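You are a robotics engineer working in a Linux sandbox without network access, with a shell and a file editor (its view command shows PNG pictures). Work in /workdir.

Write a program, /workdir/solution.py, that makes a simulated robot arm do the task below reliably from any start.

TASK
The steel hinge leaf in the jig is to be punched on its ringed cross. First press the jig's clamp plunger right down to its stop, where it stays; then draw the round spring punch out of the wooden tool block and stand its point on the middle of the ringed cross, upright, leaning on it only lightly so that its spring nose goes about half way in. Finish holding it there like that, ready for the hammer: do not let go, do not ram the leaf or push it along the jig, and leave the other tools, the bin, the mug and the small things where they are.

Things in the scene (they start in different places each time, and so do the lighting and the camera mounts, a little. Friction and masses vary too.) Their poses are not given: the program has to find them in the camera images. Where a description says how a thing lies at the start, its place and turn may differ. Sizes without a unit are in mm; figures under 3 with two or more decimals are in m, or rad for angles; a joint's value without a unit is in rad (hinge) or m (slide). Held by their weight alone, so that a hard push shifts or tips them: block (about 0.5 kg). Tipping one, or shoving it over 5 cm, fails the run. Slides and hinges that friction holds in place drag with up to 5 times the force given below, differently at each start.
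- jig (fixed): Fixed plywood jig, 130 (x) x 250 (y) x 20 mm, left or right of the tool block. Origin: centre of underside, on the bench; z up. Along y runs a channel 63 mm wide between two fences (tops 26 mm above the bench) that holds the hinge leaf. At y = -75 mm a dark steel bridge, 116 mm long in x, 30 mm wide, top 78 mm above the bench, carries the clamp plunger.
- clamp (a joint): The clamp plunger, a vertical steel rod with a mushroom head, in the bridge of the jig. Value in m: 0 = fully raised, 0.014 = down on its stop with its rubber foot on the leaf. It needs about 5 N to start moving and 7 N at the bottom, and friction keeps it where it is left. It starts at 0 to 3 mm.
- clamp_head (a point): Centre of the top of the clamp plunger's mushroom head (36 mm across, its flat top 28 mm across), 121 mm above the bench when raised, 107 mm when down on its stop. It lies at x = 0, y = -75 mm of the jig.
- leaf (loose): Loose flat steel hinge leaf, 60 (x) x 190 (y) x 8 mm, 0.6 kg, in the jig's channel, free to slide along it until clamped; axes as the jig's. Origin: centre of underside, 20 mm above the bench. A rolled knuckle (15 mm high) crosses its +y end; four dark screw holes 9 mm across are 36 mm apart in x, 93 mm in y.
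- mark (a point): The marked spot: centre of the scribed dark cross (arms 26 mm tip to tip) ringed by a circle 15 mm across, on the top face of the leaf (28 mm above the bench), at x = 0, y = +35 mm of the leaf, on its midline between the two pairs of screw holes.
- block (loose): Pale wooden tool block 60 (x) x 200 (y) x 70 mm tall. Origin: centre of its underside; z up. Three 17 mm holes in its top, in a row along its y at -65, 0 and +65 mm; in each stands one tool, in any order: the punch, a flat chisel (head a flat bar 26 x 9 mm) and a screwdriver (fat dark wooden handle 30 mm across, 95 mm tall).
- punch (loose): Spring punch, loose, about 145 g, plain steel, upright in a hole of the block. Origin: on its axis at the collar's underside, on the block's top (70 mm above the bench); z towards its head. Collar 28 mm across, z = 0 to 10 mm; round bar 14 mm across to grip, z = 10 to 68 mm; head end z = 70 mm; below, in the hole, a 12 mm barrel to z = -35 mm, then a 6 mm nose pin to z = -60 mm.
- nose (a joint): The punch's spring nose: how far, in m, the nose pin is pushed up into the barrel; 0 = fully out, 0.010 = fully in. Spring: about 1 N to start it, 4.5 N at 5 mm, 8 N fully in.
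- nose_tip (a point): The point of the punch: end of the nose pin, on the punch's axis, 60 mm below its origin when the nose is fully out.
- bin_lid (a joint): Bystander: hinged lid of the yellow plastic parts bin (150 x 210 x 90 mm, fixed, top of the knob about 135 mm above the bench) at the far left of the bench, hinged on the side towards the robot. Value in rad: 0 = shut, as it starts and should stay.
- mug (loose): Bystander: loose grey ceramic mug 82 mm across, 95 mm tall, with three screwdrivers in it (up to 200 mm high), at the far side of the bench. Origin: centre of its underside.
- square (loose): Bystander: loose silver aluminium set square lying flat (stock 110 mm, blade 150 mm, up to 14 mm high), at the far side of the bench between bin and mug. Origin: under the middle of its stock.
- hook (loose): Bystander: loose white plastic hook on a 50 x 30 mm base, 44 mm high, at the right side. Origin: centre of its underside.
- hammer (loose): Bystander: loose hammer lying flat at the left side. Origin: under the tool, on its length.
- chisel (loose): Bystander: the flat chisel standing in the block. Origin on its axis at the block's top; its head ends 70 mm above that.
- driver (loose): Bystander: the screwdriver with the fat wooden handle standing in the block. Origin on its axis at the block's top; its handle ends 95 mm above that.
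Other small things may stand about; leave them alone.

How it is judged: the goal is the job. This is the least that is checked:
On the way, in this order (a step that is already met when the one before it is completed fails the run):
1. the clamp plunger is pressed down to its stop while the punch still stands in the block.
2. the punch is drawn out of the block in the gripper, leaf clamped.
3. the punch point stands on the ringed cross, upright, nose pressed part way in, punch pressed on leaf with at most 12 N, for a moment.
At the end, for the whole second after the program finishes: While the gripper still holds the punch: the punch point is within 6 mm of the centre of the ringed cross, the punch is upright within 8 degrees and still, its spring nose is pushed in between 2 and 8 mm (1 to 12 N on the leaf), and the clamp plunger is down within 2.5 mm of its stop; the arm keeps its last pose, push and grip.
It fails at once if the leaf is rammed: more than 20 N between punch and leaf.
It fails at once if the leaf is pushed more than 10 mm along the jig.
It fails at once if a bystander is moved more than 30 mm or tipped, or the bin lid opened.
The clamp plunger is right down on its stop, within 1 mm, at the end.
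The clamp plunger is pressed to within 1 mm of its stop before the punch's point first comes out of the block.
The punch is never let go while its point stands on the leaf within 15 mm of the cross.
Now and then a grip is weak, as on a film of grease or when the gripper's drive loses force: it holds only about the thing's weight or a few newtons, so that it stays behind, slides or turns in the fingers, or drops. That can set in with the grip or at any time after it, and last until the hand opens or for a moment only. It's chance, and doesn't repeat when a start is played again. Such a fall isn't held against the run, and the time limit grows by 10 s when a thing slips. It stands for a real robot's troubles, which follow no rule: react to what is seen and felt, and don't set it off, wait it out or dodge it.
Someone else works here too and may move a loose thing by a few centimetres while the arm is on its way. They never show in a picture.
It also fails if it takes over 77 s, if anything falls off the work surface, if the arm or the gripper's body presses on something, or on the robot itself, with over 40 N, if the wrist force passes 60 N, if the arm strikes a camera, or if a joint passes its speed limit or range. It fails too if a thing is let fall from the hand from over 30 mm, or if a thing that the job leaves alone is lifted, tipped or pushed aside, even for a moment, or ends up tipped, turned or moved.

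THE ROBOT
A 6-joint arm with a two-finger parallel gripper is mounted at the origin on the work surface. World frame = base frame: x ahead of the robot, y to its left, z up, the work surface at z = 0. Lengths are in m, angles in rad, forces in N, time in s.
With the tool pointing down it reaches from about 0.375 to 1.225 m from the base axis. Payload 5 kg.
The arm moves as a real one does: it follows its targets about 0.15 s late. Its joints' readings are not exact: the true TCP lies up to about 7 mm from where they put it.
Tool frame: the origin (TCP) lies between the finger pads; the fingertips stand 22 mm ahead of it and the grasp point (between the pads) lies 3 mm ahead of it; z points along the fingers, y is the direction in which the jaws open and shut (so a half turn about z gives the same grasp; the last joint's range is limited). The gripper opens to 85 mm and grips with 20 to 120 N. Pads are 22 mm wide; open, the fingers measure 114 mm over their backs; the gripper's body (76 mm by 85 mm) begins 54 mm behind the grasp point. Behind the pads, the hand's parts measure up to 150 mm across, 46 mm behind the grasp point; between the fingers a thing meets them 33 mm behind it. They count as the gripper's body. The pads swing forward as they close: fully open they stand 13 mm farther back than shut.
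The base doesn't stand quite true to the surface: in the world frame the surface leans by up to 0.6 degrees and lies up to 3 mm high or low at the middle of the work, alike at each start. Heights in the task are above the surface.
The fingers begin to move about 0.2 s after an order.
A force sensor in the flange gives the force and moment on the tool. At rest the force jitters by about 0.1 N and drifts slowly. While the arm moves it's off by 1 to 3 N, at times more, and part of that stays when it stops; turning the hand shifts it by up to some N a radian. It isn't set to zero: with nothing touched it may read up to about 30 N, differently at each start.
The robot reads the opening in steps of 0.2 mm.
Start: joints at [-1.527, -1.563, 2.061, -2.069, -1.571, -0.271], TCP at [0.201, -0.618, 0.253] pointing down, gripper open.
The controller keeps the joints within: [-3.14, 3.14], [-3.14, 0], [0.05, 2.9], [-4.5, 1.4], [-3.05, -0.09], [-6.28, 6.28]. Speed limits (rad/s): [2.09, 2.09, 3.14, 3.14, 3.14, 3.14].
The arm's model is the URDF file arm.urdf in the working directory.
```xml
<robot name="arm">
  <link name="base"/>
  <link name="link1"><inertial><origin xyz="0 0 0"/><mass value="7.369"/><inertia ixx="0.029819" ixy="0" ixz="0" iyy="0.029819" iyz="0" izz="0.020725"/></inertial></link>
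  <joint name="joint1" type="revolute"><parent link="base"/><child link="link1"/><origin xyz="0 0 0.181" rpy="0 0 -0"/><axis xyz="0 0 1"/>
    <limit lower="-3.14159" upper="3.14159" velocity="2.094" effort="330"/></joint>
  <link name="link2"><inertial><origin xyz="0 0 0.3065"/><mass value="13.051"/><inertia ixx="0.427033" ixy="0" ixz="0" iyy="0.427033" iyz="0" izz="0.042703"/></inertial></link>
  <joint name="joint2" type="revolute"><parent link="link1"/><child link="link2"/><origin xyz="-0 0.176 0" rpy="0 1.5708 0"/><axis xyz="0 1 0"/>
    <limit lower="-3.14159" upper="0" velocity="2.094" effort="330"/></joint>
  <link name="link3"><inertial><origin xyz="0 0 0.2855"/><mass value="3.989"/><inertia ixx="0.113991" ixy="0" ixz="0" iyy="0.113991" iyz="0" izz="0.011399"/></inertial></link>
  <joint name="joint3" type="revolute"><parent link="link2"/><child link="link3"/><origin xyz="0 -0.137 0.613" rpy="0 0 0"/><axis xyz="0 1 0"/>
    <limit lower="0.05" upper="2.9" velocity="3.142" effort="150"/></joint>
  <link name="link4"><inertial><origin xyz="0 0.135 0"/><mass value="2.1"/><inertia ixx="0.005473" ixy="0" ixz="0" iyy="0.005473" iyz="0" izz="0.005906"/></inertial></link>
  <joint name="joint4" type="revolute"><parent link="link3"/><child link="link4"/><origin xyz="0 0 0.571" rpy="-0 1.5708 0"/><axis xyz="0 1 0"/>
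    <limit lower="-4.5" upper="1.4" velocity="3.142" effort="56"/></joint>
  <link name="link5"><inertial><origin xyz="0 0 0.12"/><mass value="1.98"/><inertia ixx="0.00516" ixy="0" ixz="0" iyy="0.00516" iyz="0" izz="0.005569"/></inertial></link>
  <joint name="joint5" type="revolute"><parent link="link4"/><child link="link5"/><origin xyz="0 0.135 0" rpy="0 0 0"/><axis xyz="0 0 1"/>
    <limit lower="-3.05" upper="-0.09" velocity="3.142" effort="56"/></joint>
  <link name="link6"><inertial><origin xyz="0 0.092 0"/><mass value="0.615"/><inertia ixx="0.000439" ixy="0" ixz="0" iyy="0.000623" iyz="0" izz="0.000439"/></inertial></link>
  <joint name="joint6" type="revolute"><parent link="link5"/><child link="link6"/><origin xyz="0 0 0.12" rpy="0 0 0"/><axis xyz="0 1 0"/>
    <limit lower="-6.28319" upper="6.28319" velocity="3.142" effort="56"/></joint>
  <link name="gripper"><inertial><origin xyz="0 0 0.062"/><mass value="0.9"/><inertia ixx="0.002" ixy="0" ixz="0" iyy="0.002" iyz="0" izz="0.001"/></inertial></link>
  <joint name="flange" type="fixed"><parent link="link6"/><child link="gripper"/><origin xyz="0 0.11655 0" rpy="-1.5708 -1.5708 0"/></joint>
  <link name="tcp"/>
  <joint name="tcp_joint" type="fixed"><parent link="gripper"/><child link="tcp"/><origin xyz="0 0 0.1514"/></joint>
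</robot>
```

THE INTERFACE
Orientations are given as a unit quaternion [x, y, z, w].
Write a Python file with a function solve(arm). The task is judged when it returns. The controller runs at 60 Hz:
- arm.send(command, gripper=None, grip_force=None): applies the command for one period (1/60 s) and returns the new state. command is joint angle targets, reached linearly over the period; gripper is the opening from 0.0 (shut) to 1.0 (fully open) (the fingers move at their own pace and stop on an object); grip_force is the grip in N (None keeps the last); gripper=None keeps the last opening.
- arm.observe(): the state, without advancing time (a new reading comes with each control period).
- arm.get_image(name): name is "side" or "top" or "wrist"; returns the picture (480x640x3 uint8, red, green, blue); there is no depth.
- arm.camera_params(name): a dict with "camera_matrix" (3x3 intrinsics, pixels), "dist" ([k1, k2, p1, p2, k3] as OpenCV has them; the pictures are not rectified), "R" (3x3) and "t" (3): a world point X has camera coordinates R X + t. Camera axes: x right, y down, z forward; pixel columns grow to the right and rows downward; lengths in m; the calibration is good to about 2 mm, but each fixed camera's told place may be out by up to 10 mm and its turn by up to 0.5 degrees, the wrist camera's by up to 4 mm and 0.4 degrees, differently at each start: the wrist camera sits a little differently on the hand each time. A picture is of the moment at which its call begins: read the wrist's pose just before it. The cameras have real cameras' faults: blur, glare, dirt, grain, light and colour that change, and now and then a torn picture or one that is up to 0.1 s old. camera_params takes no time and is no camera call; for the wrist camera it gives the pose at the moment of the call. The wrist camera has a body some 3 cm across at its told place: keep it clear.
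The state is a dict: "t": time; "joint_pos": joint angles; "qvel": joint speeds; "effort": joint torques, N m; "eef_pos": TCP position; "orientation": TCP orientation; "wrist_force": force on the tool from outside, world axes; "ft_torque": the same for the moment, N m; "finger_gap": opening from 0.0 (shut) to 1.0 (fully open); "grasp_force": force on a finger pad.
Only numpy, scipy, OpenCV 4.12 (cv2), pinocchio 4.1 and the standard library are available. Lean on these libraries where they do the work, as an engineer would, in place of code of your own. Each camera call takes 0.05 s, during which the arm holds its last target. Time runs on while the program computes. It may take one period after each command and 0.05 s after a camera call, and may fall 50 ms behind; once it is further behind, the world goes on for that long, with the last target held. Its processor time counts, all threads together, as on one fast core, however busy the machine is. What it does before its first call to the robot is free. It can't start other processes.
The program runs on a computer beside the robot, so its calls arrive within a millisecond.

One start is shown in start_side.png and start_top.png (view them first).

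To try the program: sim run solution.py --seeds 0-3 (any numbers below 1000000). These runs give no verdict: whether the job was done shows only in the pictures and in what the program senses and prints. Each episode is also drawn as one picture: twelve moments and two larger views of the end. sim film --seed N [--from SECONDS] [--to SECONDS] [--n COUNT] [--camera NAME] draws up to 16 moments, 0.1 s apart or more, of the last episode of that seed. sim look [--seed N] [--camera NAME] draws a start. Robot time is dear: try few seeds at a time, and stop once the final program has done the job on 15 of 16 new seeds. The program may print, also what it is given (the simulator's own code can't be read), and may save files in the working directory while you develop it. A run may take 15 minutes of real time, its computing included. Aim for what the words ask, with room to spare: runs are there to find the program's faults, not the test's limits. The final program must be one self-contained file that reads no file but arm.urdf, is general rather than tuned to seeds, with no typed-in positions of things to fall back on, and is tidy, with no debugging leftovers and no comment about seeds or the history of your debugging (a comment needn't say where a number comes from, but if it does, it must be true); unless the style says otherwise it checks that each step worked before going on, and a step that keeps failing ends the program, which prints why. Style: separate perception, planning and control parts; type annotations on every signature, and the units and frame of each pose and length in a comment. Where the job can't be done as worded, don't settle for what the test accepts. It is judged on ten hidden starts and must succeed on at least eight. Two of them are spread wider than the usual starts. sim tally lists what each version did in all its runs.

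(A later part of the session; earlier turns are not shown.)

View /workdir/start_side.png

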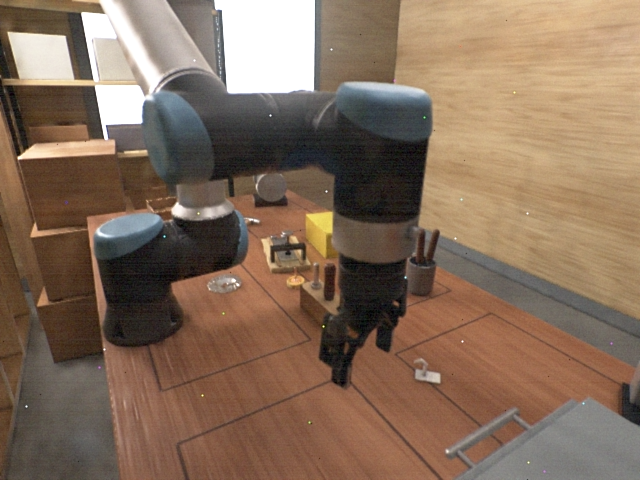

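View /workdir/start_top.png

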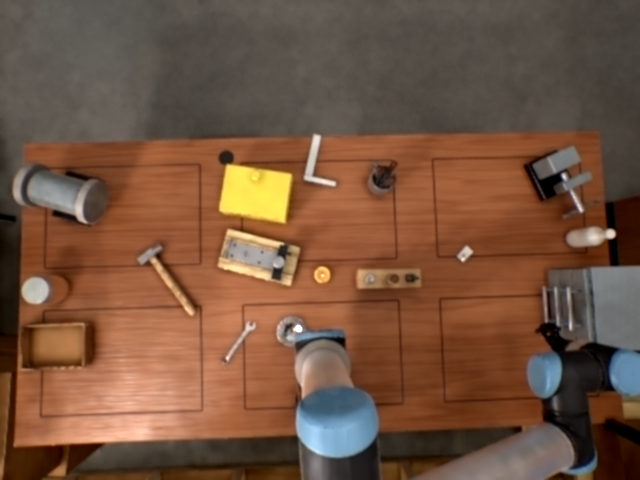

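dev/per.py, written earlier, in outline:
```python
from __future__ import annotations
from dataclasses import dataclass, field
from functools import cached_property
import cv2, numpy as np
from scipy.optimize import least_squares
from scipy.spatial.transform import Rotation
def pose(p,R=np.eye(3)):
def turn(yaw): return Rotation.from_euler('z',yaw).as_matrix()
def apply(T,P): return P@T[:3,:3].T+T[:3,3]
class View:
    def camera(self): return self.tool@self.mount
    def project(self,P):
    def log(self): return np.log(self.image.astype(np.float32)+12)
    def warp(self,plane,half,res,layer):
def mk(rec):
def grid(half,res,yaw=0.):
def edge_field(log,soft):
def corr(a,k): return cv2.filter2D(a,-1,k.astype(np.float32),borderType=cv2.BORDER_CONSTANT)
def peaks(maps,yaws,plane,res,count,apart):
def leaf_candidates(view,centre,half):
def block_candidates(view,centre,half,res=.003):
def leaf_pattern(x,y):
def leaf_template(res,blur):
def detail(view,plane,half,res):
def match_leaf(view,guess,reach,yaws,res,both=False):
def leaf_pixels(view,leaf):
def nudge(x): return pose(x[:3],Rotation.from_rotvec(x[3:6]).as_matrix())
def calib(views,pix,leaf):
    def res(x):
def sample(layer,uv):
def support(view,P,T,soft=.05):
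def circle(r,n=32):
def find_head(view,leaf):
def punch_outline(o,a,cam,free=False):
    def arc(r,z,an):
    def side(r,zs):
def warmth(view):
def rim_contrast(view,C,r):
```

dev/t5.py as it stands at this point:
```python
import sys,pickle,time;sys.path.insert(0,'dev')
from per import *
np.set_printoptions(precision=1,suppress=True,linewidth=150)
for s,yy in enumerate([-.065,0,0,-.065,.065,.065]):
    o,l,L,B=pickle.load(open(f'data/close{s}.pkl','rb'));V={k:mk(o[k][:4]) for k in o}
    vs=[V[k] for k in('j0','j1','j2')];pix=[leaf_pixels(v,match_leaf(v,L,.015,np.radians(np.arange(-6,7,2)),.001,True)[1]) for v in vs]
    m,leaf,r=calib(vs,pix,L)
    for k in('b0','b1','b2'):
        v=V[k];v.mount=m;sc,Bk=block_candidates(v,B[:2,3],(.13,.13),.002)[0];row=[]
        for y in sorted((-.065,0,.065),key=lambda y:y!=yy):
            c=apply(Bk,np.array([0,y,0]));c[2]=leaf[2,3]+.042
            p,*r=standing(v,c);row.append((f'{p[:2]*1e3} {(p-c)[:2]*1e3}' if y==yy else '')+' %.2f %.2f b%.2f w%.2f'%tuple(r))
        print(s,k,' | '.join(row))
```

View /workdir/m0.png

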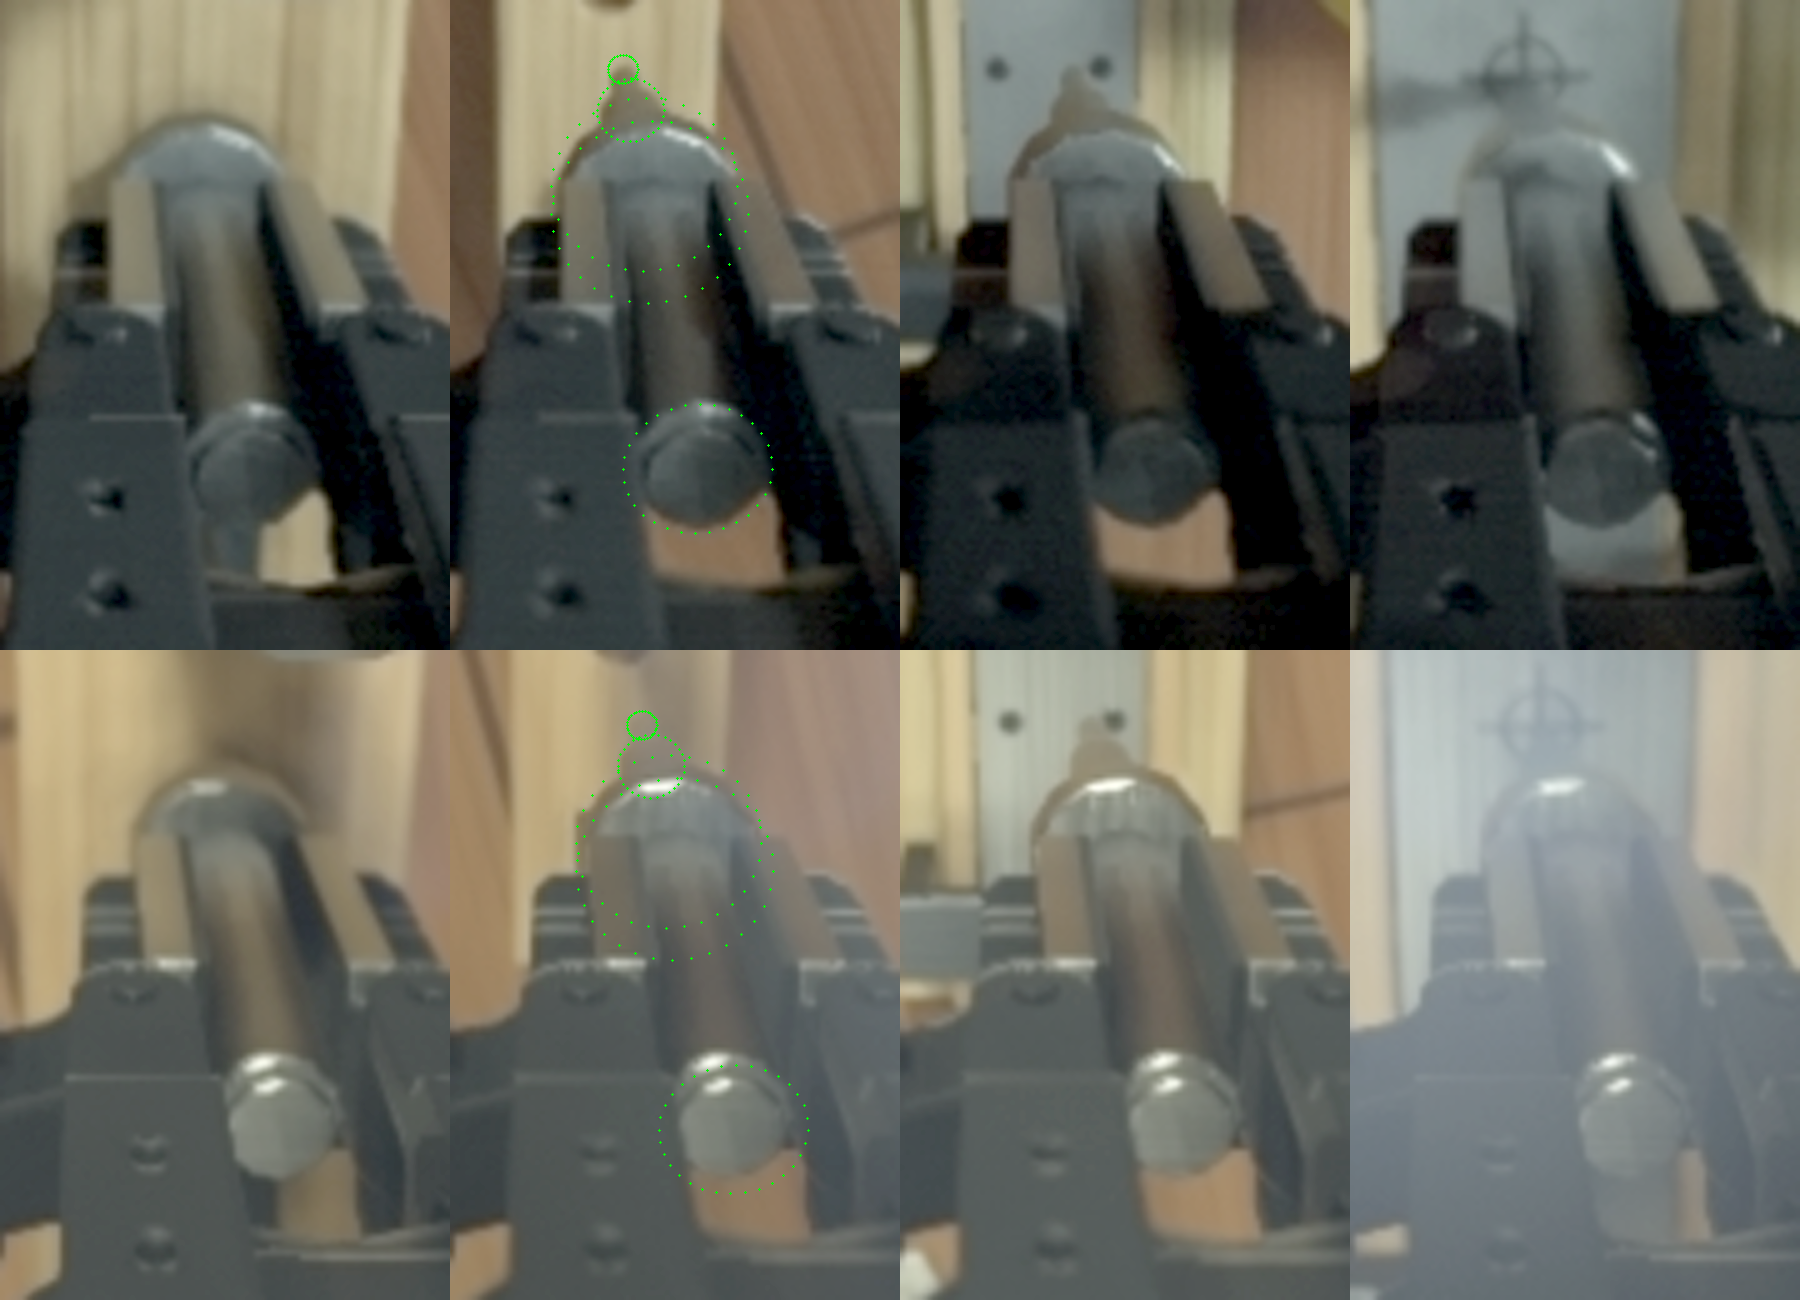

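```bash
cd /workdir; cat > solution.py <<'E'
"""Clamp the hinge leaf, draw the spring punch and stand it on the ringed cross.

Lengths are in m, angles in rad, forces in N, times in s. A pose is a 4x4 matrix.
"World" is the base frame as the joint readings give it. Everything is measured with
the wrist camera close to where it is used, so the readings' error cancels.

Other frames:
  tool   origin at the TCP, z along the fingers, y across the jaws, camera on the +x side
  leaf   origin on the top face midway between the four holes, z up, y towards the knuckle
  block  origin at the centre of the top face, z up, y along the row of tools
  punch  origin on the axis at the collar's underside, z towards the head
"""
from __future__ import annotations

from collections import deque
from collections.abc import Callable, Sequence
from dataclasses import dataclass, replace
from functools import cache, cached_property
from typing import Any

import cv2
import numpy as np
import pinocchio as pin
from scipy.optimize import least_squares
from scipy.spatial.transform import Rotation

Array = np.ndarray
cv2.setNumThreads(1)

# ----------------------------------------------------------------------------
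# Dimensions (m)
# ----------------------------------------------------------------------------
LEAF_TOP = 0.028                # above the bench
HOLES = np.array([[x, y, 0.0] for y in (0.0465, -0.0465) for x in (-0.018, 0.018)])  # leaf frame
MARK = np.array([0.0, 0.0035, 0.0])                                                  # leaf frame
LEAF_SPOTS = np.vstack([HOLES, MARK])
PLUNGER_UP, PLUNGER_DOWN = 0.121, 0.107   # top of its head above the bench
PLUNGER_RADIUS = 0.018
BLOCK_TOP = 0.070               # above the bench
BLOCK_HALF = (0.030, 0.100)     # half sizes in block x and y
TOOL_PITCH = 0.065              # along block y
PUNCH_HEAD, PUNCH_TIP = 0.070, -0.060     # along punch z
FINGERTIP = 0.022               # along tool z
FULL_OPENING = 0.085
NOSE_FORCE = 4.5                # N with the nose half way in
NOSE_RATE = 700.0               # N/m

PERIOD = 1 / 60                 # s
UP = np.array([0.0, 0.0, 1.0])


class StepFailed(Exception):
    """A step could not be done; the message says why."""


# ----------------------------------------------------------------------------
# Geometry
# ----------------------------------------------------------------------------
def pose(position: Sequence[float] | Array = (0, 0, 0), rotation: Array | None = None) -> Array:
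    """Pose from a position (m) and a rotation matrix, both in the parent frame."""
    out = np.eye(4)
    out[:3, 3] = position
    if rotation is not None:
        out[:3, :3] = rotation
    return out


def about(axis: Sequence[float] | Array, angle: float) -> Array:
    """Rotation matrix for `angle` (rad) about a unit axis."""
    return Rotation.from_rotvec(np.asarray(axis, float) * angle).as_matrix()


def apply(frame: Array, points: Array) -> Array:
    """Points (..., 3; m) given in `frame`, expressed in its parent."""
    return points @ frame[:3, :3].T + frame[:3, 3]


def shifted(frame: Array, offset: Array) -> Array:
    """The pose moved by `offset` (m, parent frame)."""
    return pose(frame[:3, 3] + offset, frame[:3, :3])


def yaw_of(frame: Array) -> float:
    """Heading (rad) of the frame's x axis about the parent's z."""
    return float(np.arctan2(frame[1, 0], frame[0, 0]))


def wrap(angle: float, period: float = 2 * np.pi) -> float:
    """The angle (rad) brought within half a period of zero."""
    return (angle + period / 2) % period - period / 2


def lattice(*axes: Array) -> Array:
    """All combinations of the given values, one to a row."""
    return np.stack(np.meshgrid(*axes, indexing="ij"), -1).reshape(-1, len(axes))


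def span(reach: float, step: float) -> Array:
    """Evenly spaced values from -reach to reach."""
    count = round(reach / step)
    return np.arange(-count, count + 1) * step


def circle(angles: Array) -> tuple[Array, Array]:
    """Radial and tangent unit vectors in the xy plane at the angles (rad)."""
    cos, sin = np.cos(angles), np.sin(angles)
    return np.c_[cos, sin, 0 * cos], np.c_[-sin, cos, 0 * cos]


RADIAL, TANGENT = circle(np.arange(24) * np.pi / 12)


# ----------------------------------------------------------------------------
# Perception
# ----------------------------------------------------------------------------
@dataclass
class View:
    """One wrist picture and where it was taken from."""

    image: Array        # RGB
    intrinsics: Array   # pixels
    distortion: Array   # OpenCV's coefficients
    tool: Array         # tool pose, world frame, m
    mount: Array        # camera pose, tool frame, m

    @property
    def camera(self) -> Array:
        """Camera pose (world frame, m)."""
        return self.tool @ self.mount

    @cached_property
    def log(self) -> Array:
        """Undistorted log intensities: differences in them do not depend on the exposure."""
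        image = self.image
        if self.distortion.any():
            image = cv2.undistort(image, self.intrinsics, self.distortion)
        return cv2.GaussianBlur(np.log(image.astype(np.float32) + 12), (0, 0), 0.6)

    @cached_property
    def green(self) -> Array:
        """Log brightness."""
        return self.log[..., 1].copy()

    @cached_property
    def warmth(self) -> Array:
        """Log of red over blue: high on wood, low on steel, little changed by shadows."""
        return self.log[..., 0] - self.log[..., 2]

    @cached_property
    def edges(self) -> Array:
        """Edge directions in the picture, as `edge_field` gives them."""
        return edge_field(self.log, 0.04)

    def project(self, points: Array) -> Array:
        """Pixels of points (..., 3; world frame, m)."""
        matrix = (self.intrinsics @ np.linalg.inv(self.camera)[:3]).astype(points.dtype)
        rays = points @ matrix[:, :3].T + matrix[:, 3]
        return rays[..., :2] / rays[..., 2:]

    def sample(self, layer: Array, points: Array) -> Array:
        """Values of a picture layer at points (..., n, 3; world frame, m)."""
        pixels = self.project(points).reshape(-1, points.shape[-2], 2).astype(np.float32)
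        return cv2.remap(layer, pixels, None, cv2.INTER_LINEAR).reshape(points.shape[:-1] + layer.shape[2:])

    def edge_support(self, points: Array, tangents: Array) -> Array:
        """-1 to 1: how well picture edges follow the tangents at the points (world frame, m)."""
        du, dv = np.moveaxis(self.project(points + 1e-3 * tangents) - self.project(points), -1, 0)
        cos, sin = np.moveaxis(self.sample(self.edges, points), -1, 0)
        return (cos * (dv * dv - du * du) - sin * 2 * du * dv) / (du * du + dv * dv + 1e-9)

    def rectify(self, layer: Array, plane: Array, half: Sequence[float], cell: float) -> Array:
        """Map of a layer on the xy plane of a world pose; half sizes and cell size in m."""
        nx, ny = (round(h / cell) for h in half)
        cells = np.array([[cell, 0, -nx * cell], [0, cell, -ny * cell], [0, 0, 0], [0, 0, 1]])
        homography = self.intrinsics @ (np.linalg.inv(self.camera) @ plane)[:3] @ cells
        return cv2.warpPerspective(layer, homography, (2 * nx + 1, 2 * ny + 1),
                                   flags=cv2.INTER_LINEAR | cv2.WARP_INVERSE_MAP,
                                   borderMode=cv2.BORDER_REPLICATE)


def edge_field(colour: Array, softness: float) -> Array:
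    """Cosine and sine of twice the gradient's angle, faded where it is weaker than `softness`."""
    gx = cv2.Sobel(colour, cv2.CV_32F, 1, 0, scale=1 / 8)
    gy = cv2.Sobel(colour, cv2.CV_32F, 0, 1, scale=1 / 8)
    xx, yy, xy = (cv2.transform(p, np.full((1, 3), 1 / 3)) for p in (gx * gx, gy * gy, gx * gy))
    return np.dstack([xx - yy, 2 * xy]) / (xx + yy + softness ** 2)[..., None]


def map_coordinates(half: Sequence[float], cell: float, yaw: float = 0.0) -> tuple[Array, Array]:
    """x and y (m) of each cell of a map, in a frame turned by `yaw` (rad) against the map."""
    u, v = np.meshgrid(span(half[0], cell), span(half[1], cell))
    return np.cos(yaw) * u + np.sin(yaw) * v, np.cos(yaw) * v - np.sin(yaw) * u


def map_peak(scores: Array, cell: float) -> tuple[float, Array]:
    """Highest score of a map and its offset from the map's centre (map frame, m)."""
    _, best, _, (col, row) = cv2.minMaxLoc(scores)
    offset = np.array([col - scores.shape[1] // 2, row - scores.shape[0] // 2, 0.0])
    if 0 < col < scores.shape[1] - 1 and 0 < row < scores.shape[0] - 1:
        for axis, (a, b, c) in enumerate((scores[row, col - 1:col + 2], scores[row - 1:row + 2, col])):
            offset[axis] += 0.5 * (a - c) / min(a - 2 * b + c, -1e-9)
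    return best, offset * cell


def correlate(layer: Array, kernel: Array) -> Array:
    """Weighted sum of the layer around each cell."""
    return cv2.filter2D(layer, -1, kernel.astype(np.float32))


@cache
def leaf_template(cell: float, blur: float, half: tuple[float, float]) -> Array:
    """Map of the dark holes and ringed cross (leaf frame); all arguments in m."""
    x0, y0 = map_coordinates(half, cell)
    ink = np.zeros(x0.shape, np.float32)
    for dx, dy in lattice(span(0.4, 0.2), span(0.4, 0.2)) * cell:
        x, y = x0 + dx, y0 + dy
        radius = np.hypot(x, y - MARK[1])
        ink += np.hypot(abs(x) - HOLES[1, 0], abs(y) - HOLES[1, 1]) < 0.0045
        ink += (abs(radius - 0.0075) < 0.0006) | (
            (radius < 0.013) & (np.minimum(abs(x), abs(y - MARK[1])) < 0.0006))
    return cv2.GaussianBlur(-ink, (0, 0), blur / cell)


def dark_details(view: View, plane: Array, half: Sequence[float], cell: float) -> Array:
    """Map of how much darker than its surroundings each spot is; arguments as for `rectify`."""
    grey = view.rectify(view.green, plane, half, cell)
    window = np.ones((int(0.016 / cell) | 1,) * 2, np.uint8)
    return np.maximum(grey - cv2.morphologyEx(grey, cv2.MORPH_CLOSE, window), -0.6)


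def find_leaf(view: View, guess: Array, reach: float, turns: Array, cell: float) -> tuple[float, Array]:
    """Match score and leaf pose (world frame, m), either way round.

    Searches within `reach` (m) of the guessed pose, at the given turns (rad) from it.
    """
    half = (0.026, 0.054)
    template = leaf_template(cell, 0.0013, half)
    found = []
    for turn in turns:
        plane = guess @ pose(rotation=about(UP, turn))
        details = dark_details(view, plane, np.add(half, reach), cell)
        for flip, pattern in ((0.0, template), (np.pi, template[::-1].copy())):
            score, offset = map_peak(cv2.matchTemplate(details, pattern, cv2.TM_CCOEFF_NORMED), cell)
            found.append((score, plane @ pose(offset, about(UP, flip))))
    return max(found, key=lambda item: item[0])


def leaf_pixels(view: View, guess: Array) -> Array:
    """Pixels of LEAF_SPOTS near a guessed leaf pose (world frame, m); NaN where not seen."""
    pixels = np.full((len(LEAF_SPOTS), 2), np.nan)
    score, leaf = find_leaf(view, guess, 0.045, np.radians(span(4, 2)), 0.001)
    if score < 0.55:
        return pixels
    cell, play = 0.0005, 0.003
    template = leaf_template(cell, 0.001, (0.030, 0.058))
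    centre = (np.array(template.shape[::-1]) - 1) / 2
    for index, spot in enumerate(LEAF_SPOTS):
        size = 0.008 if index < len(HOLES) else 0.014
        patch = cv2.getRectSubPix(template, (2 * round(size / cell) + 1,) * 2, tuple(centre + spot[:2] / cell))
        details = dark_details(view, leaf @ pose(spot), (size + play,) * 2, cell)
        score, offset = map_peak(cv2.matchTemplate(details, patch, cv2.TM_CCOEFF_NORMED), cell)
        if score > 0.6 and abs(offset).max() < play - cell:
            pixels[index] = view.project(apply(leaf, spot + offset))
    return pixels


def fit_leaf(views: Sequence[View], pixels: Sequence[Array], guess: Array,
             free_mount: bool) -> tuple[Array, Array, float]:
    """Leaf pose (world frame, m), camera mount (tool frame, m) and rms error (pixels).

    Views taken at different turns of the hand separate the mount from the leaf's pose.
    """
    def nudge(change: Array) -> Array:
        return pose(change[:3], Rotation.from_rotvec(change[3:]).as_matrix())

    def errors(change: Array) -> Array:
        spots = apply(guess @ nudge(change[6:]), LEAF_SPOTS)
        misses = np.ravel([replace(view, mount=view.mount @ nudge(change[:6])).project(spots) - seen
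                           for view, seen in zip(views, pixels)])
        return misses[~np.isnan(misses)]

    # Expected size of each change: the mount's shift (m) and turn (rad), then the leaf's.
    mount_spread = np.repeat([0.0025, 0.004], 3) * (1.0 if free_mount else 1e-3)
    spread = np.r_[mount_spread, 0.05, 0.05, 0.004 if free_mount else 0.0005, 0.007, 0.007, 0.1]
    fit = least_squares(lambda x: np.r_[errors(x * spread) / 0.2, x], np.zeros(12), loss="soft_l1", f_scale=2)
    change = fit.x * spread
    return (guess @ nudge(change[6:]), views[0].mount @ nudge(change[:6]),
            float(np.sqrt(np.mean(errors(change) ** 2))))


def find_plunger(views: Sequence[View], leaf: Array) -> tuple[float, Array]:
    """Match score and centre of the plunger's head (world frame, m), on the leaf's midline."""
    rim_height = PLUNGER_UP - 0.005 - LEAF_TOP
    centres = apply(leaf, lattice(span(0.004, 0.001), span(0.06, 0.0005) - 0.107, np.array([rim_height])))
    rims = centres[:, None] + PLUNGER_RADIUS * RADIAL
    scores = np.mean([view.edge_support(rims, TANGENT).mean(1) for view in views], 0)
    return float(scores.max()), centres[scores.argmax()]


def find_block(views: Sequence[View], centre: Array, half: Sequence[float], cell: float,
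               leaf: Array) -> tuple[float, Array]:
    """Match score and block pose (world frame, m): a rectangle with three things on it.

    Searches a map of the given half sizes (m) about `centre` (world frame, m), off the jig.
    """
    plane = pose(centre)
    x, y = map_coordinates((0.03, 0.03), cell)
    disc, ring = np.hypot(x, y) < 0.011, abs(np.hypot(x, y) - 0.023) < 0.005
    maps = [view.rectify(view.log, plane, half, cell) for view in views]
    edges = np.mean([edge_field(m, 0.025) for m in maps], 0)
    spots = np.linalg.norm(correlate(np.mean(maps, 0), disc / disc.sum() - ring / ring.sum()), axis=2)
    spots /= spots + 0.3
    x, y = map_coordinates(half, cell)
    in_leaf = apply(np.linalg.inv(leaf), np.dstack([x, y, 0 * x]) + centre)
    on_jig = (abs(in_leaf[..., 0]) < 0.085) & (abs(in_leaf[..., 1] + 0.03) < 0.15)
    found = []
    for yaw in np.radians(np.arange(-90, 90, 3)):
        x, y = map_coordinates((0.108, 0.108), cell, yaw)
        sides = np.exp(-1.4 * ((abs(x) - BLOCK_HALF[0]) / cell) ** 2) * (abs(y) < BLOCK_HALF[1])
        ends = np.exp(-1.4 * ((abs(y) - BLOCK_HALF[1]) / cell) ** 2) * (abs(x) < BLOCK_HALF[0])
        outline = correlate(edges @ np.float32([np.cos(2 * yaw), np.sin(2 * yaw)]),
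                            0.65 * sides / sides.sum() - 0.35 * ends / ends.sum())
        dx, dy = np.array([-np.sin(yaw), np.cos(yaw)]) * TOOL_PITCH / cell
        left, right = (cv2.warpAffine(spots, np.array([[1, 0, s * dx], [0, 1, s * dy]]), spots.shape[::-1])
                       for s in (-1, 1))
        score, offset = map_peak((outline + 0.5 * np.cbrt(left * spots * right)) * ~on_jig, cell)
        found.append((score, pose(centre + offset, about(UP, yaw))))
    return max(found, key=lambda item: item[0])


@dataclass
class Standing:
    """The punch's shape fitted to a tool that stands in the block."""

    origin: Array       # punch origin, world frame, m
    roundness: float    # how clearly a round steel collar and head show against wood
    shine: float        # log brightness of the head's end over that of the block

    @property
    def likeness(self) -> float:
        """High for the punch; the chisel is dark and square, the screwdriver is wood."""
        return self.roundness + 0.5 * min(self.shine, 0.2)


def fit_standing(views: Sequence[View], guess: Array, reach: float, height_reach: float = 0.0) -> Standing:
    """Fit an upright punch near a guessed origin (world frame, m); reaches in m."""
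    origins = guess + lattice(span(reach, 0.0005), span(reach, 0.0005), span(height_reach, 0.001))
    scores = np.zeros(len(origins))
    for view in views:
        for radius, height, weight in ((0.013, 0.0095, 0.6), (0.006, PUNCH_HEAD, 0.4)):
            inner, outer = (view.sample(view.warmth, (origins + height * UP)[:, None] + (radius + d) * RADIAL)
                            for d in (-0.0017, 0.0017))
            contrast = outer - inner
            scores += weight / len(views) * (np.sign(contrast) * np.sqrt(abs(contrast))).mean(1)
    origin, view = origins[scores.argmax()], views[-1]
    blue = view.log[..., 2].copy()
    head = np.median(view.sample(blue, origin + PUNCH_HEAD * UP + 0.003 * RADIAL))
    wood = np.percentile(view.sample(blue, origin + 0.023 * RADIAL), 70)
    return Standing(origin, float(scores.max()), float(head - wood))


def punch_outline_support(view: View, origins: Array, axes: Array) -> Array:
    """Edge support of the rims of a punch seen from its head end.

    Origins (m) and axes are in the world frame, one candidate to a row.
    """
    rims = ((0.0058, PUNCH_HEAD, 180, 20), (0.007, 0.067, 60, 20), (0.013, 0.010, 70, 10),
            (0.014, 0.001, 60, 20), (0.006, -0.034, 60, 40))   # radius, height (m); arc, step (deg)
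    points, tangents = [], []
    for radius, height, arc, step in rims:
        radial, tangent = circle(np.radians(np.arange(-arc, arc + 1, step)))
        points.append(radius * radial + height * UP)
        tangents.append(tangent)
    across = np.cross(axes, view.camera[:3, 3] - origins)
    across /= np.linalg.norm(across, axis=1, keepdims=True)
    bases = np.stack([np.cross(across, axes), across, axes], 1)
    return view.edge_support(origins[:, None] + np.vstack(points) @ bases, np.vstack(tangents) @ bases).mean(1)


def measure_grip(view: View, nominal: Array) -> tuple[float, Array]:
    """Match score and the punch's departure from its nominal pose in the hand (tool frame, m).

    The departure is: shift along tool x and tool y (m), slide towards the point (m) and
    turn about tool y (rad).
    """
    def best(departures: Array) -> tuple[float, Array]:
        origins, axes = displace(nominal, departures)
        scores = punch_outline_support(view, apply(view.tool, origins), axes @ view.tool[:3, :3].T)
        scores -= 0.1 * abs(departures[:, 3]) + 8 * abs(departures[:, 0])
        return float(scores.max()), departures[scores.argmax()]

    _, rough = best(lattice(np.zeros(1), span(0.001, 0.001), np.arange(-0.008, 0.04, 0.001), span(0.35, 0.025)))
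    return best(rough + lattice(span(0.0015, 0.0005), span(0.001, 0.0005), span(0.003, 0.0005), span(0.03, 0.01)))


def displace(nominal: Array, departures: Array) -> tuple[Array, Array]:
    """Origins (m) and axes, in the tool frame, of a punch moved by rows of departures."""
    turns = Rotation.from_rotvec(departures[:, 3:] * [0, 1, 0])
    axes = turns.apply(nominal[:3, 2])
    return turns.apply(nominal[:3, 3]) - departures[:, 2:3] * axes + departures[:, :3] * [1, 1, 0], axes


# ----------------------------------------------------------------------------
# Planning
# ----------------------------------------------------------------------------
LOOK_HEIGHT = 0.25      # m, TCP above the bench: the fingers clear everything on it
GRIP_HEIGHT = 0.045     # m, TCP along punch z: the pads lie wholly on the bar
CARRY_HEIGHT = 0.130    # m, point above the bench: it clears the block and the plunger


def hand_down(position: Array, yaw: float) -> Array:
    """Tool pose (world frame, m), fingers down, with tool x at heading `yaw` (rad)."""
    return pose(position, about(UP, yaw) @ np.diag([1.0, -1.0, -1.0]))


def at_height(point: Array, height: float) -> Array:
    """The point (world frame, m) with its z replaced by `height` (m)."""
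    return np.array([point[0], point[1], height])


def survey_poses() -> list[Array]:
    """Tool poses (world frame, m) that together overlook the bench in front of the robot."""
    return [hand_down(np.array([0.45, y, 0.38]), 0.0) for y in (-0.17, 0.17)]


def crosswise_yaw(frame: Array) -> float:
    """Hand heading (rad) along the x axis of a world pose, camera away from the robot."""
    return wrap(yaw_of(frame), np.pi)


def grasp_yaw(block: Array) -> float:
    """Hand heading (rad) at which the jaws open across the block's row of tools."""
    yaw = crosswise_yaw(block)
    return yaw + np.copysign(np.pi / 2, block[1, 3])


def carry_route(block: Array, start: Array, goal: Array) -> list[Array]:
    """Waypoints (world frame, m) for the point that lead round the other tools in the block."""
    here, there = apply(np.linalg.inv(block), np.array([start, goal]))
    side = np.copysign(0.05, there[0])
    end = np.clip(there[1], -0.11, 0.11)
    corners = apply(block, np.array([[side, here[1], 0.0], [side, end, 0.0]]))
    return [at_height(point, start[2]) for point in (*corners, goal)]


def holding_pose(point: Array, grip: Array, like: Array) -> Array:
    """Tool pose (world frame, m) that stands the punch upright with its point at `point`.

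    `grip` is the punch's pose in the tool frame; the hand turns as little as it can from
    the tool pose `like`.
    """
    upright, _ = Rotation.align_vectors([UP], [(like @ grip)[:3, 2]])
    rotation = upright.as_matrix() @ like[:3, :3]
    return pose(point - rotation @ apply(grip, PUNCH_TIP * UP), rotation)


def blend(start: Array, goal: Array, shares: Array) -> list[Array]:
    """Poses (world frame, m) at the given shares of the straight way from start to goal."""
    turn = Rotation.from_matrix(goal[:3, :3] @ start[:3, :3].T).as_rotvec()
    rotations = Rotation.from_rotvec(shares[:, None] * turn).as_matrix() @ start[:3, :3]
    return [pose(start[:3, 3] + share * (goal[:3, 3] - start[:3, 3]), rotation)
            for share, rotation in zip(shares, rotations)]


def straight_path(start: Array, goal: Array, speed: float) -> list[Array]:
    """One tool pose (world frame, m) a period, at up to `speed` (m/s), with smooth ramps."""
    distance = np.linalg.norm(goal[:3, 3] - start[:3, 3])
    angle = Rotation.from_matrix(goal[:3, :3] @ start[:3, :3].T).magnitude()
    cruise = max(distance / speed, angle / 1.6, PERIOD)
    ramp = np.clip(np.sqrt(distance + 0.2 * angle), 0.15, 0.55)
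    rates = np.convolve(np.ones(int(np.ceil(cruise / PERIOD))), np.hanning(round(ramp / PERIOD) + 2)[1:-1])
    return blend(start, goal, np.cumsum(rates) / rates.sum())


class Kinematics:
    """Forward and inverse kinematics of the TCP."""

    LOWER = np.array([-3.14, -3.14, 0.05, -4.5, -3.05, -6.28]) + 0.03    # rad
    UPPER = np.array([3.14, 0.0, 2.9, 1.4, -0.09, 6.28]) - 0.03          # rad
    SPEED = 0.75 * np.array([2.09, 2.09, 3.14, 3.14, 3.14, 3.14])        # rad/s

    def __init__(self) -> None:
        self.model = pin.buildModelFromUrdf("arm.urdf")
        self.data = self.model.createData()
        self.tcp = self.model.getFrameId("tcp")

    def forward(self, joints: Array) -> Array:
        """Tool pose (world frame, m) at the joint angles (rad)."""
        pin.framesForwardKinematics(self.model, self.data, joints)
        return self.data.oMf[self.tcp].homogeneous.copy()

    def inverse(self, tool: Array, near: Array) -> Array:
        """Joint angles (rad) close to `near` for a tool pose (world frame, m)."""
        joints = near.copy()
        for _ in range(40):
            now = self.forward(joints)
            error = np.r_[tool[:3, 3] - now[:3, 3], pin.log3(tool[:3, :3] @ now[:3, :3].T)]
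            if np.linalg.norm(error) < 1e-6:
                if np.all((self.LOWER < joints) & (joints < self.UPPER)):
                    return joints
                break
            jacobian = pin.computeFrameJacobian(self.model, self.data, joints, self.tcp, pin.LOCAL_WORLD_ALIGNED)
            change = np.linalg.solve(jacobian, error)
            joints += change * min(1.0, 0.3 / abs(change).max())
        raise StepFailed(f"the arm cannot reach {tool[:3, 3].round(3)} m")

    def follow(self, path: Sequence[Array], start: Array) -> Array:
        """Joint angles (rad), one row a period, along tool poses; slowed to the speed limits."""
        rows = [start]
        for tool in path:
            rows.append(self.inverse(tool, rows[-1]))
        stretch = max(1.0, (abs(np.diff(rows, axis=0)) / (self.SPEED * PERIOD)).max())
        times = np.linspace(0, len(path), int(np.ceil(len(path) * stretch)) + 1)[1:]
        return np.column_stack([np.interp(times, np.arange(len(rows)), column) for column in np.transpose(rows)])


# ----------------------------------------------------------------------------
# Control
# ----------------------------------------------------------------------------
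class Robot:
    """Moves the arm and reads its senses."""

    def __init__(self, arm: Any) -> None:
        self.arm = arm
        self.kinematics = Kinematics()
        self.state = arm.observe()
        self.joints = np.array(self.state["joint_pos"])     # last command, rad
        self.forces: deque[Array] = deque(maxlen=60)        # latest readings, world axes, N
        self.force_zero = np.zeros(3)                       # world axes, N
        told = arm.camera_params("wrist")
        self.intrinsics, self.distortion = np.array(told["camera_matrix"]), np.array(told["dist"])
        self.mount = np.linalg.inv(pose(told["t"], told["R"]) @ self.tool)   # camera pose, tool frame, m

    @property
    def tool(self) -> Array:
        """Measured tool pose (world frame, m)."""
        return pose(self.state["eef_pos"], Rotation.from_quat(self.state["orientation"]).as_matrix())

    @property
    def target(self) -> Array:
        """Commanded tool pose (world frame, m)."""
        return self.kinematics.forward(self.joints)

    @property
    def height(self) -> float:
        """Measured TCP height (world frame, m)."""
        return float(self.state["eef_pos"][2])

    @property
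    def gap(self) -> float:
        """Opening of the jaws (m)."""
        return self.state["finger_gap"] * FULL_OPENING

    def force(self, readings: int = 3) -> Array:
        """Mean force on the tool since zeroing, over the latest readings (world axes, N)."""
        return np.mean(list(self.forces)[-readings:], 0) - self.force_zero

    def send(self, joints: Array, **hand: float) -> None:
        """Command joint angles (rad), and optionally the hand, for one period."""
        self.joints = joints
        self.state = self.arm.send(joints, **hand)
        self.forces.append(np.array(self.state["wrist_force"]))

    def wait(self, seconds: float) -> None:
        """Hold the last command."""
        for _ in range(round(seconds / PERIOD)):
            self.send(self.joints)

    def settle(self) -> None:
        """Wait for the arm to catch up with its command and come to rest."""
        self.wait(0.2)
        for _ in range(30):
            if abs(np.array(self.state["qvel"])).max() < 0.004:
                return
            self.wait(PERIOD)

    def zero_force(self) -> None:
        """Take the force felt at rest as zero."""
        self.settle()
        self.wait(0.2)
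        self.force_zero = self.force_zero + self.force(12)

    def set_jaws(self, opening: float, grip: float = 40.0) -> None:
        """Order an opening (m) and a grip (N) without waiting for the fingers."""
        self.send(self.joints, gripper=opening / FULL_OPENING, grip_force=grip)

    def wait_for_jaws(self) -> None:
        """Wait until the fingers have stopped."""
        self.wait(0.35)
        for _ in range(12):
            before = self.gap
            self.wait(0.1)
            if abs(self.gap - before) < 0.0003:
                return

    def step(self, offset: Array) -> None:
        """Shift the commanded pose by `offset` (world frame, m) over one period."""
        self.send(self.kinematics.inverse(shifted(self.target, offset), self.joints))

    def halt(self) -> None:
        """Stop where the arm is, giving up the part of the command it has not yet followed."""
        here = np.array(self.state["joint_pos"])
        for joints in np.linspace(self.joints, here, 4)[1:]:
            self.send(joints)

    def move(self, goal: Array, speed: float = 0.4, stop: Callable[[], bool] | None = None) -> bool:
        """Go straight to a tool pose (world frame, m) at up to `speed` (m/s).

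        Returns False if `stop` cut the move short.
        """
        for joints in self.kinematics.follow(straight_path(self.target, goal, speed), self.joints):
            self.send(joints)
            if stop is not None and stop():
                self.halt()
                return False
        return True

    def move_until_touch(self, goal: Array, speed: float, limit: float) -> bool:
        """As `move`, stopping at a force of `limit` (N); returns True if something was touched."""
        return not self.move(goal, speed, lambda: bool(np.linalg.norm(self.force()) > limit))

    def look(self) -> View:
        """A picture at rest: the median of three, which removes grain and a torn or old one."""
        self.settle()
        a, b, c = (self.arm.get_image("wrist") for _ in range(3))
        self.state = self.arm.observe()
        image = np.maximum(np.minimum(a, b), np.minimum(np.maximum(a, b), c))
        return View(image, self.intrinsics, self.distortion, self.tool, self.mount)


def press_to_stop(robot: Robot, lowest: float) -> float:
    """Push down until a sliding part meets its stop; returns how far it travelled (m).

    The stop shows as a rise above the drag felt while sliding. The TCP goes no lower
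    than `lowest` (world z, m), and gives way sideways so that no side load builds up.
    """
    touched: float | None = None
    drag = 0.0
    while robot.target[2, 3] > lowest:
        force = robot.force(2)
        if touched is None and force[2] > 2.5:
            touched = robot.height
        travel = 0.0 if touched is None else touched - robot.height
        if 0.002 < travel < 0.0095:
            drag = max(drag, robot.force(6)[2])
        if (travel > 0.0095 and force[2] > 1.15 * drag + 7) or np.linalg.norm(force) > 47:
            return travel
        speed = 0.007 if travel < 0.0085 and force[2] < 25 else 0.003
        give = 0.0 if touched is None else 1e-4    # m/s for each N of side load
        robot.step(np.r_[give * force[:2], -speed] * PERIOD)
    return 0.0


def lean(robot: Robot, lowest: float, holding: Callable[[], bool]) -> bool:
    """Lower the punch until its spring steadily pushes back with NOSE_FORCE.

    The TCP goes no lower than `lowest` (world z, m). Returns whether that force was reached.
    """
    steady = 0.0
    deadline = robot.state["t"] + 12.0
    while holding() and robot.height > lowest and robot.state["t"] < deadline:
        missing = NOSE_FORCE - robot.force(8)[2]
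        close = abs(missing) < (0.7 if steady else 0.3)
        steady = steady + PERIOD if close else 0.0
        if steady > 1.0:
            return True
        speed = 0.0 if close else np.clip(2.0 * missing / NOSE_RATE, -0.02, 0.008)
        robot.step(-speed * PERIOD * UP)
    return False


# ----------------------------------------------------------------------------
# The job
# ----------------------------------------------------------------------------
class Job:
    """The steps of the job, each checked before the next."""

    OPENING = 0.038     # m between the jaws on the way to the punch
    GRIP = 80.0         # N

    def __init__(self, robot: Robot) -> None:
        self.robot = robot
        self.overview: list[View] = []
        self.leaf = np.eye(4)           # world frame, m
        self.block = np.eye(4)          # world frame, m
        self.nominal_grip = np.eye(4)   # punch pose as gripped, tool frame, m
        self.grip = np.eye(4)           # punch pose as last seen, tool frame, m
        self.grip_bias = np.zeros(4)    # what `measure_grip` reads on the unmoved punch

    @property
    def bench(self) -> float:
        """Height of the bench at the jig (world z, m)."""
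        return self.leaf[2, 3] - LEAF_TOP

    @property
    def point(self) -> Array:
        """Where the punch's point is commanded to be (world frame, m)."""
        return apply(self.robot.target @ self.grip, PUNCH_TIP * UP)

    def note(self, text: str) -> None:
        """Print a line of progress."""
        print(f"{self.robot.state['t']:5.1f} s  {text}")

    def run(self) -> None:
        """Do the whole job."""
        self.survey()
        self.press_clamp(self.inspect_jig())
        self.draw_punch()
        self.carry_to_jig()
        self.stand_punch()
        self.note("done: the punch stands on the cross")

    def rise(self) -> None:
        """Lift the hand straight up, clear of everything on the bench."""
        target = self.robot.target
        self.robot.move(shifted(target, max(0.0, LOOK_HEIGHT - target[2, 3]) * UP), 0.25)

    def survey(self) -> None:
        """Find the leaf and the block roughly, from high above."""
        self.robot.set_jaws(0.0)
        for attempt in range(3):
            self.overview, found = [], []
            for tool in survey_poses():
                self.robot.move(shifted(tool, attempt * np.array([-0.03, 0.0, 0.02])), 0.55)
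                view = self.robot.look()
                self.overview.append(view)
                below = pose([0.53, 1.4 * tool[1, 3], LEAF_TOP])
                found.append(find_leaf(view, below, 0.28, np.radians(np.arange(-90, 90, 4)), 0.002))
            leaf_score, self.leaf = max(found, key=lambda item: item[0])
            block_score, self.block = find_block(self.overview, np.array([0.55, 0.0, BLOCK_TOP]),
                                                 (0.30, 0.52), 0.003, self.leaf)
            self.note(f"survey: leaf match {leaf_score:.2f}, block match {block_score:.2f}")
            if leaf_score > 0.6 and block_score > 0.6:
                return
        raise StepFailed("the leaf or the block is not to be seen")

    def inspect_jig(self) -> Array:
        """Measure the leaf and the camera's mount; returns the plunger's head (world frame, m)."""
        for attempt in range(3):
            spot = at_height(apply(self.leaf, np.array([0.0, 0.01 * attempt - 0.01, 0.0])), LOOK_HEIGHT)
            views = []
            for turn in (np.pi / 2, 0.0):
                self.robot.move(hand_down(spot, crosswise_yaw(self.leaf) + turn * (-1) ** attempt))
                views.append(self.robot.look())
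            _, self.leaf = find_leaf(views[-1], self.leaf, 0.05, np.radians(span(6, 2)), 0.001)
            pixels = [leaf_pixels(view, self.leaf) for view in views]
            if min(np.isfinite(seen[:, 0]).sum() for seen in pixels) < 3:
                continue
            leaf, mount, error = fit_leaf(views, pixels, self.leaf, free_mount=True)
            score, head = find_plunger([replace(views[-1], mount=mount)], leaf)
            self.note(f"jig: fit error {error:.2f} px, plunger match {score:.2f}")
            if error < 0.5 and score > 0.35:
                self.leaf, self.robot.mount = leaf, mount
                return head
        raise StepFailed("the leaf and the plunger could not be measured")

    def press_clamp(self, head: Array) -> None:
        """Press the plunger at `head` (world frame, m) to its stop with the shut fingers."""
        robot = self.robot
        yaw = crosswise_yaw(self.leaf)
        raised, stop = (self.bench + height + FINGERTIP for height in (PLUNGER_UP, PLUNGER_DOWN))
        robot.move(hand_down(at_height(head, LOOK_HEIGHT), yaw))
        robot.move(hand_down(at_height(head, raised + 0.011), yaw), 0.15)
        travel = 0.0
        for _ in range(3):
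            robot.zero_force()
            travel += press_to_stop(robot, stop - 0.009)
            reached, peak = robot.height, robot.force(1)[2]
            robot.halt()
            robot.move(hand_down(at_height(head, raised + 0.011), yaw), 0.1)
            self.note(f"clamp: travelled {1e3 * travel:.1f} mm, stopped by {peak:.0f} N, "
                      f"{1e3 * (reached - stop):+.1f} mm from the expected height")
            if travel > 0.0102 and abs(reached - stop) < 0.008:
                break
        else:
            raise StepFailed("the clamp plunger does not go down to its stop")
        # Pictures cannot tell the leaf's height from the camera's place along the hand; touch can.
        self.leaf = shifted(self.leaf, (reached - stop) * UP)
        robot.mount = shifted(robot.mount, (stop - reached) * UP)
        self.rise()

    def find_punch(self, attempt: int) -> Array | None:
        """Bring the hand over the punch; returns its origin (world frame, m) if it is there."""
        robot = self.robot
        robot.set_jaws(self.OPENING)
        centre = at_height(self.block[:3, 3], self.bench + BLOCK_TOP)
        stand_off = np.array([-0.02, 0.0, 0.0]) * (1 + attempt % 3)
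        robot.move(hand_down(at_height(centre, LOOK_HEIGHT + 0.02) + stand_off, crosswise_yaw(self.block)))
        first = robot.look()
        score, block = find_block([first], centre, (0.19, 0.19), 0.002, self.leaf)
        tools = sorted((fit_standing([first], apply(block, np.array([0.0, y, 0.0])), 0.006)
                        for y in (-TOOL_PITCH, 0.0, TOOL_PITCH)), key=lambda tool: -tool.likeness)
        self.note(f"block match {score:.2f}, tools' likeness to the punch "
                  + ", ".join(f"{tool.likeness:.2f}" for tool in tools))
        if score < 0.65:
            return None
        self.block = block
        if tools[0].likeness < 0.15 or tools[0].likeness < tools[1].likeness + 0.08:
            return None
        robot.move(hand_down(at_height(tools[0].origin, LOOK_HEIGHT), grasp_yaw(block)))
        robot.move(hand_down(tools[0].origin + 0.125 * UP, grasp_yaw(block)), 0.2)
        second = robot.look()
        again = fit_standing([second], tools[0].origin, 0.008)
        punch = fit_standing([first, second], again.origin, 0.003, 0.006)
        self.note(f"punch: likeness {again.likeness:.2f} {again.roundness:.2f} {punch.roundness:.2f} {1e3*(punch.origin-tools[0].origin)}")
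        if again.likeness < 0.15 or np.linalg.norm(again.origin - tools[0].origin) > 0.005:
            return None
        return punch.origin

    def holding(self) -> bool:
        """Whether the jaws stand as far apart as the punch's bar is thick."""
        return 0.0105 < self.robot.gap < 0.0165

    def check_grip(self, view: View) -> tuple[float, float]:
        """Update the punch's pose in the hand; returns its slide (m) and turn (rad) since gripping."""
        score, departure = measure_grip(view, self.nominal_grip)
        departure = departure - self.grip_bias
        self.note(f"grip: match {score:.2f} {departure*[1e3,1e3,1e3,57.3]}")
        return float(departure[2]), float(departure[3])

    def draw_punch(self) -> None:
        """Grip the punch and draw it out of the block, gripping anew if it slips."""
        robot = self.robot
        for attempt in range(5):
            self.rise()
            origin = self.find_punch(attempt)
            if origin is None:
                continue
            grasp = hand_down(origin + GRIP_HEIGHT * UP, grasp_yaw(self.block))
            robot.move(shifted(grasp, 0.055 * UP), 0.1)
            robot.zero_force()
            if robot.move_until_touch(grasp, 0.05, 6.0):
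                self.note("the hand touched something on its way down")
                continue
            robot.settle()
            robot.set_jaws(0.0, self.GRIP)
            robot.wait_for_jaws()
            self.grip = self.nominal_grip = np.linalg.inv(grasp) @ pose(origin)
            score, self.grip_bias = measure_grip(robot.look(), self.grip)
            self.note(f"gripped: gap {robot.gap*1e3:.1f} match {score:.2f} {self.grip_bias*[1e3,1e3,1e3,57.3]}")
            robot.move(shifted(grasp, 0.02 * UP), 0.08)
            self.check_grip(robot.look())
            robot.move(shifted(grasp, (CARRY_HEIGHT - BLOCK_TOP - PUNCH_TIP) * UP), 0.15)
            self.check_grip(robot.look())
            return
        raise StepFailed("the punch could not be drawn out of the block")

    def carry_to_jig(self) -> None:
        """Carry the punch from above the block to above the cross."""
        robot = self.robot
        *corners, goal = carry_route(self.block, self.point, apply(self.leaf, MARK))
        for corner in corners:
            robot.move(holding_pose(corner, self.grip, robot.target), 0.3)
        robot.move(holding_pose(goal, self.grip, hand_down(goal, crosswise_yaw(self.leaf))), 0.3)

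    def stand_punch(self) -> None:
        """Stand the point on the cross and lean on it until the nose is half way in."""
        robot = self.robot
        view = robot.look()
        self.check_grip(view)
        pixels = leaf_pixels(view, self.leaf)
        leaf, _, error = fit_leaf([view], [pixels], self.leaf, free_mount=False)
        self.note(f"cross: {np.isfinite(pixels[:,0]).sum()} {error:.2f} {1e3*(leaf-self.leaf)[:3,3]}")
        self.leaf = leaf
        mark = apply(self.leaf, MARK)
        robot.move(holding_pose(mark + 0.045 * UP, self.grip, robot.target), 0.12)
        robot.zero_force()
        robot.move_until_touch(holding_pose(mark + 0.007 * UP, self.grip, robot.target), 0.03, 3.0)
        robot.zero_force()
        touch = holding_pose(mark, self.grip, robot.target)[2, 3]
        ok = lean(robot, touch - 0.02, self.holding)
        self.note(f"lean {ok} depth {1e3*(touch-robot.height):.1f} F {robot.force(20)}")
        self.check_grip(robot.look())


def solve(arm: Any) -> None:
    """Entry point: do the job, or print why it could not be done."""
    job = Job(Robot(arm))
    try:
        job.run()
    except StepFailed as failure:
        job.note(f"stopped: {failure}")
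E
cat > dev/rec.py <<'E'
import sys,pickle,importlib.util,numpy as np,os
np.set_printoptions(precision=1,suppress=True)
spec=importlib.util.spec_from_file_location('solution','/workdir/solution.py');S=importlib.util.module_from_spec(spec);sys.modules['solution']=S;spec.loader.exec_module(S)
class Wrap:
    def __init__(s,arm,hook=None): s.a=arm;s.log=[];s.hook=hook
    def __getattr__(s,k): return getattr(s.a,k)
    def send(s,q,**k):
        if s.hook: k=s.hook(s,k)
        st=s.a.send(q,**k);s.log.append(dict(st,q=q));return st
def run(arm,hook=None):
    key='%05d'%int(abs(arm.camera_params('top')['t'][0]*1e7)%1e5);print('key',key)
    w=Wrap(arm,hook);views=[];look=S.Robot.look
    def l(r):
        v=look(r);f=sys._getframe(1).f_code.co_name
        views.append((f,r.state['t'],dict(image=v.image,intrinsics=v.intrinsics,distortion=v.distortion,tool=v.tool,mount=v.mount),{k:np.copy(x) for k,x in vars(job).items() if isinstance(x,np.ndarray)}));return v
    S.Robot.look=l
    job=S.Job(S.Robot(w));w.job=job
    try: job.run()
    except S.StepFailed as e: job.note(f'stopped: {e}')
    finally:
        S.Robot.look=look
        pickle.dump((views,w.log),open(f'/workdir/data/r_{key}.pkl','wb'))
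def solve(arm): run(arm)
E
cat > dev/t6.py <<'E'
import sys,pickle,glob,time;sys.path[:0]=['.','dev']
import per,solution as S,numpy as np
np.set_printoptions(precision=1,suppress=True)
def cv(r,m=None):
    v=per.mk(r[:4]);return S.View(v.image,v.K,np.zeros(5),v.tool,v.mount if m is None else m)
for s in range(6):
    o,l,L,B=pickle.load(open(f'data/close{s}.pkl','rb'));vs=[cv(o['s0']),cv(o['s1'])];t=time.time()
    f=[S.find_leaf(v,S.pose([.53,1.4*v.tool[1,3],.028]),.28,np.radians(np.arange(-90,90,4)),.002) for v in vs];sc,leaf=max(f,key=lambda x:x[0])
    b,Bk=S.find_block(vs,np.array([.55,0,.07]),(.3,.52),.003,leaf);print([round(x[0],2) for x in f],round(b,2),1e3*(Bk-B)[:2,3],round(time.time()-t,2),end=' ')
    vs=[cv(o['j1']),cv(o['j0'])];px=[S.leaf_pixels(v,leaf) for v in vs];leaf,m,e=S.fit_leaf(vs,px,leaf,True);print(leaf[:3,3]*1e3,round(e,2),S.find_plunger([cv(o['j0'],m)],leaf)[0],round(time.time()-t,2))
for f in glob.glob('data/g_*'):
    o,l,leaf,m,p=pickle.load(open(f,'rb'))
    for k in('around','held','half','up','high','hover','end'):
        t=time.time();sc,d=S.measure_grip(cv(o[k],m),S.pose([0,0,.044],np.diag([1.,-1,-1])));print(k,round(sc,2),d*[1e3,1e3,1e3,57.3],round(time.time()-t,2))
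E
python dev/t6.py
```

```text
[0.86, 0.52] 0.97 [-1.7  2. ] 0.9 [ 389.1 -215.    33.5] 0.06 0.7708884983899408 1.02
[0.46, 0.92] 1.02 [ 3.7 -0.7] 0.91 [542.6 244.6  32.3] 0.05 0.7098611147671106 0.97
[0.9, 0.5] 0.95 [-0.  -1.7] 0.65 [ 519.1 -158.1   32. ] 0.06 0.7106273350966932 0.7
[0.53, 0.9] 1.07 [ 2.5 -0.5] 0.68 [427.9 309.4  32.1] 0.06 0.8694209345051681 0.74
[0.92, 0.49] 0.9 [-0.2 -1.4] 0.65 [ 515.7 -185.9   30.9] 0.05 0.7397807495915686 0.69
[0.51, 0.89] 0.88 [-0.2  1.1] 0.65 [484.2 158.5  30.1] 0.05 0.8403580024666711 0.71
around 0.45 [ 1.  -1.5 -0.5 -5.4] 0.07
held 0.41 [-1.5  1.   5.5  2.6] 0.05
half 0.46 [-1.5  0.5  3.5 -0.9] 0.05
up 0.39 [-1.5  1.   5.   2. ] 0.05
high 0.44 [-0.5  1.5  4.5  1.4] 0.05
hover 0.24 [0.5 0.  4.5 0. ] 0.05
end 0.22 [-0.5 -1.   3.5  2. ] 0.05
around 0.58 [-1.5  0.   2.5  1.1] 0.05
held 0.48 [ 1.5  0.5 -1.  -2.6] 0.04
half 0.52 [-1.5  1.   2.   1.1] 0.04
up 0.5 [ 1.5  0.5 -1.  -2.6] 0.05
high 0.48 [ 1.5 -0.5 -8.5 -1.1] 0.05
hover 0.41 [  0.5   0.  -10.   -2.9] 0.05
end 0.46 [ 0.   0.  -8.  -3.4] 0.04
```

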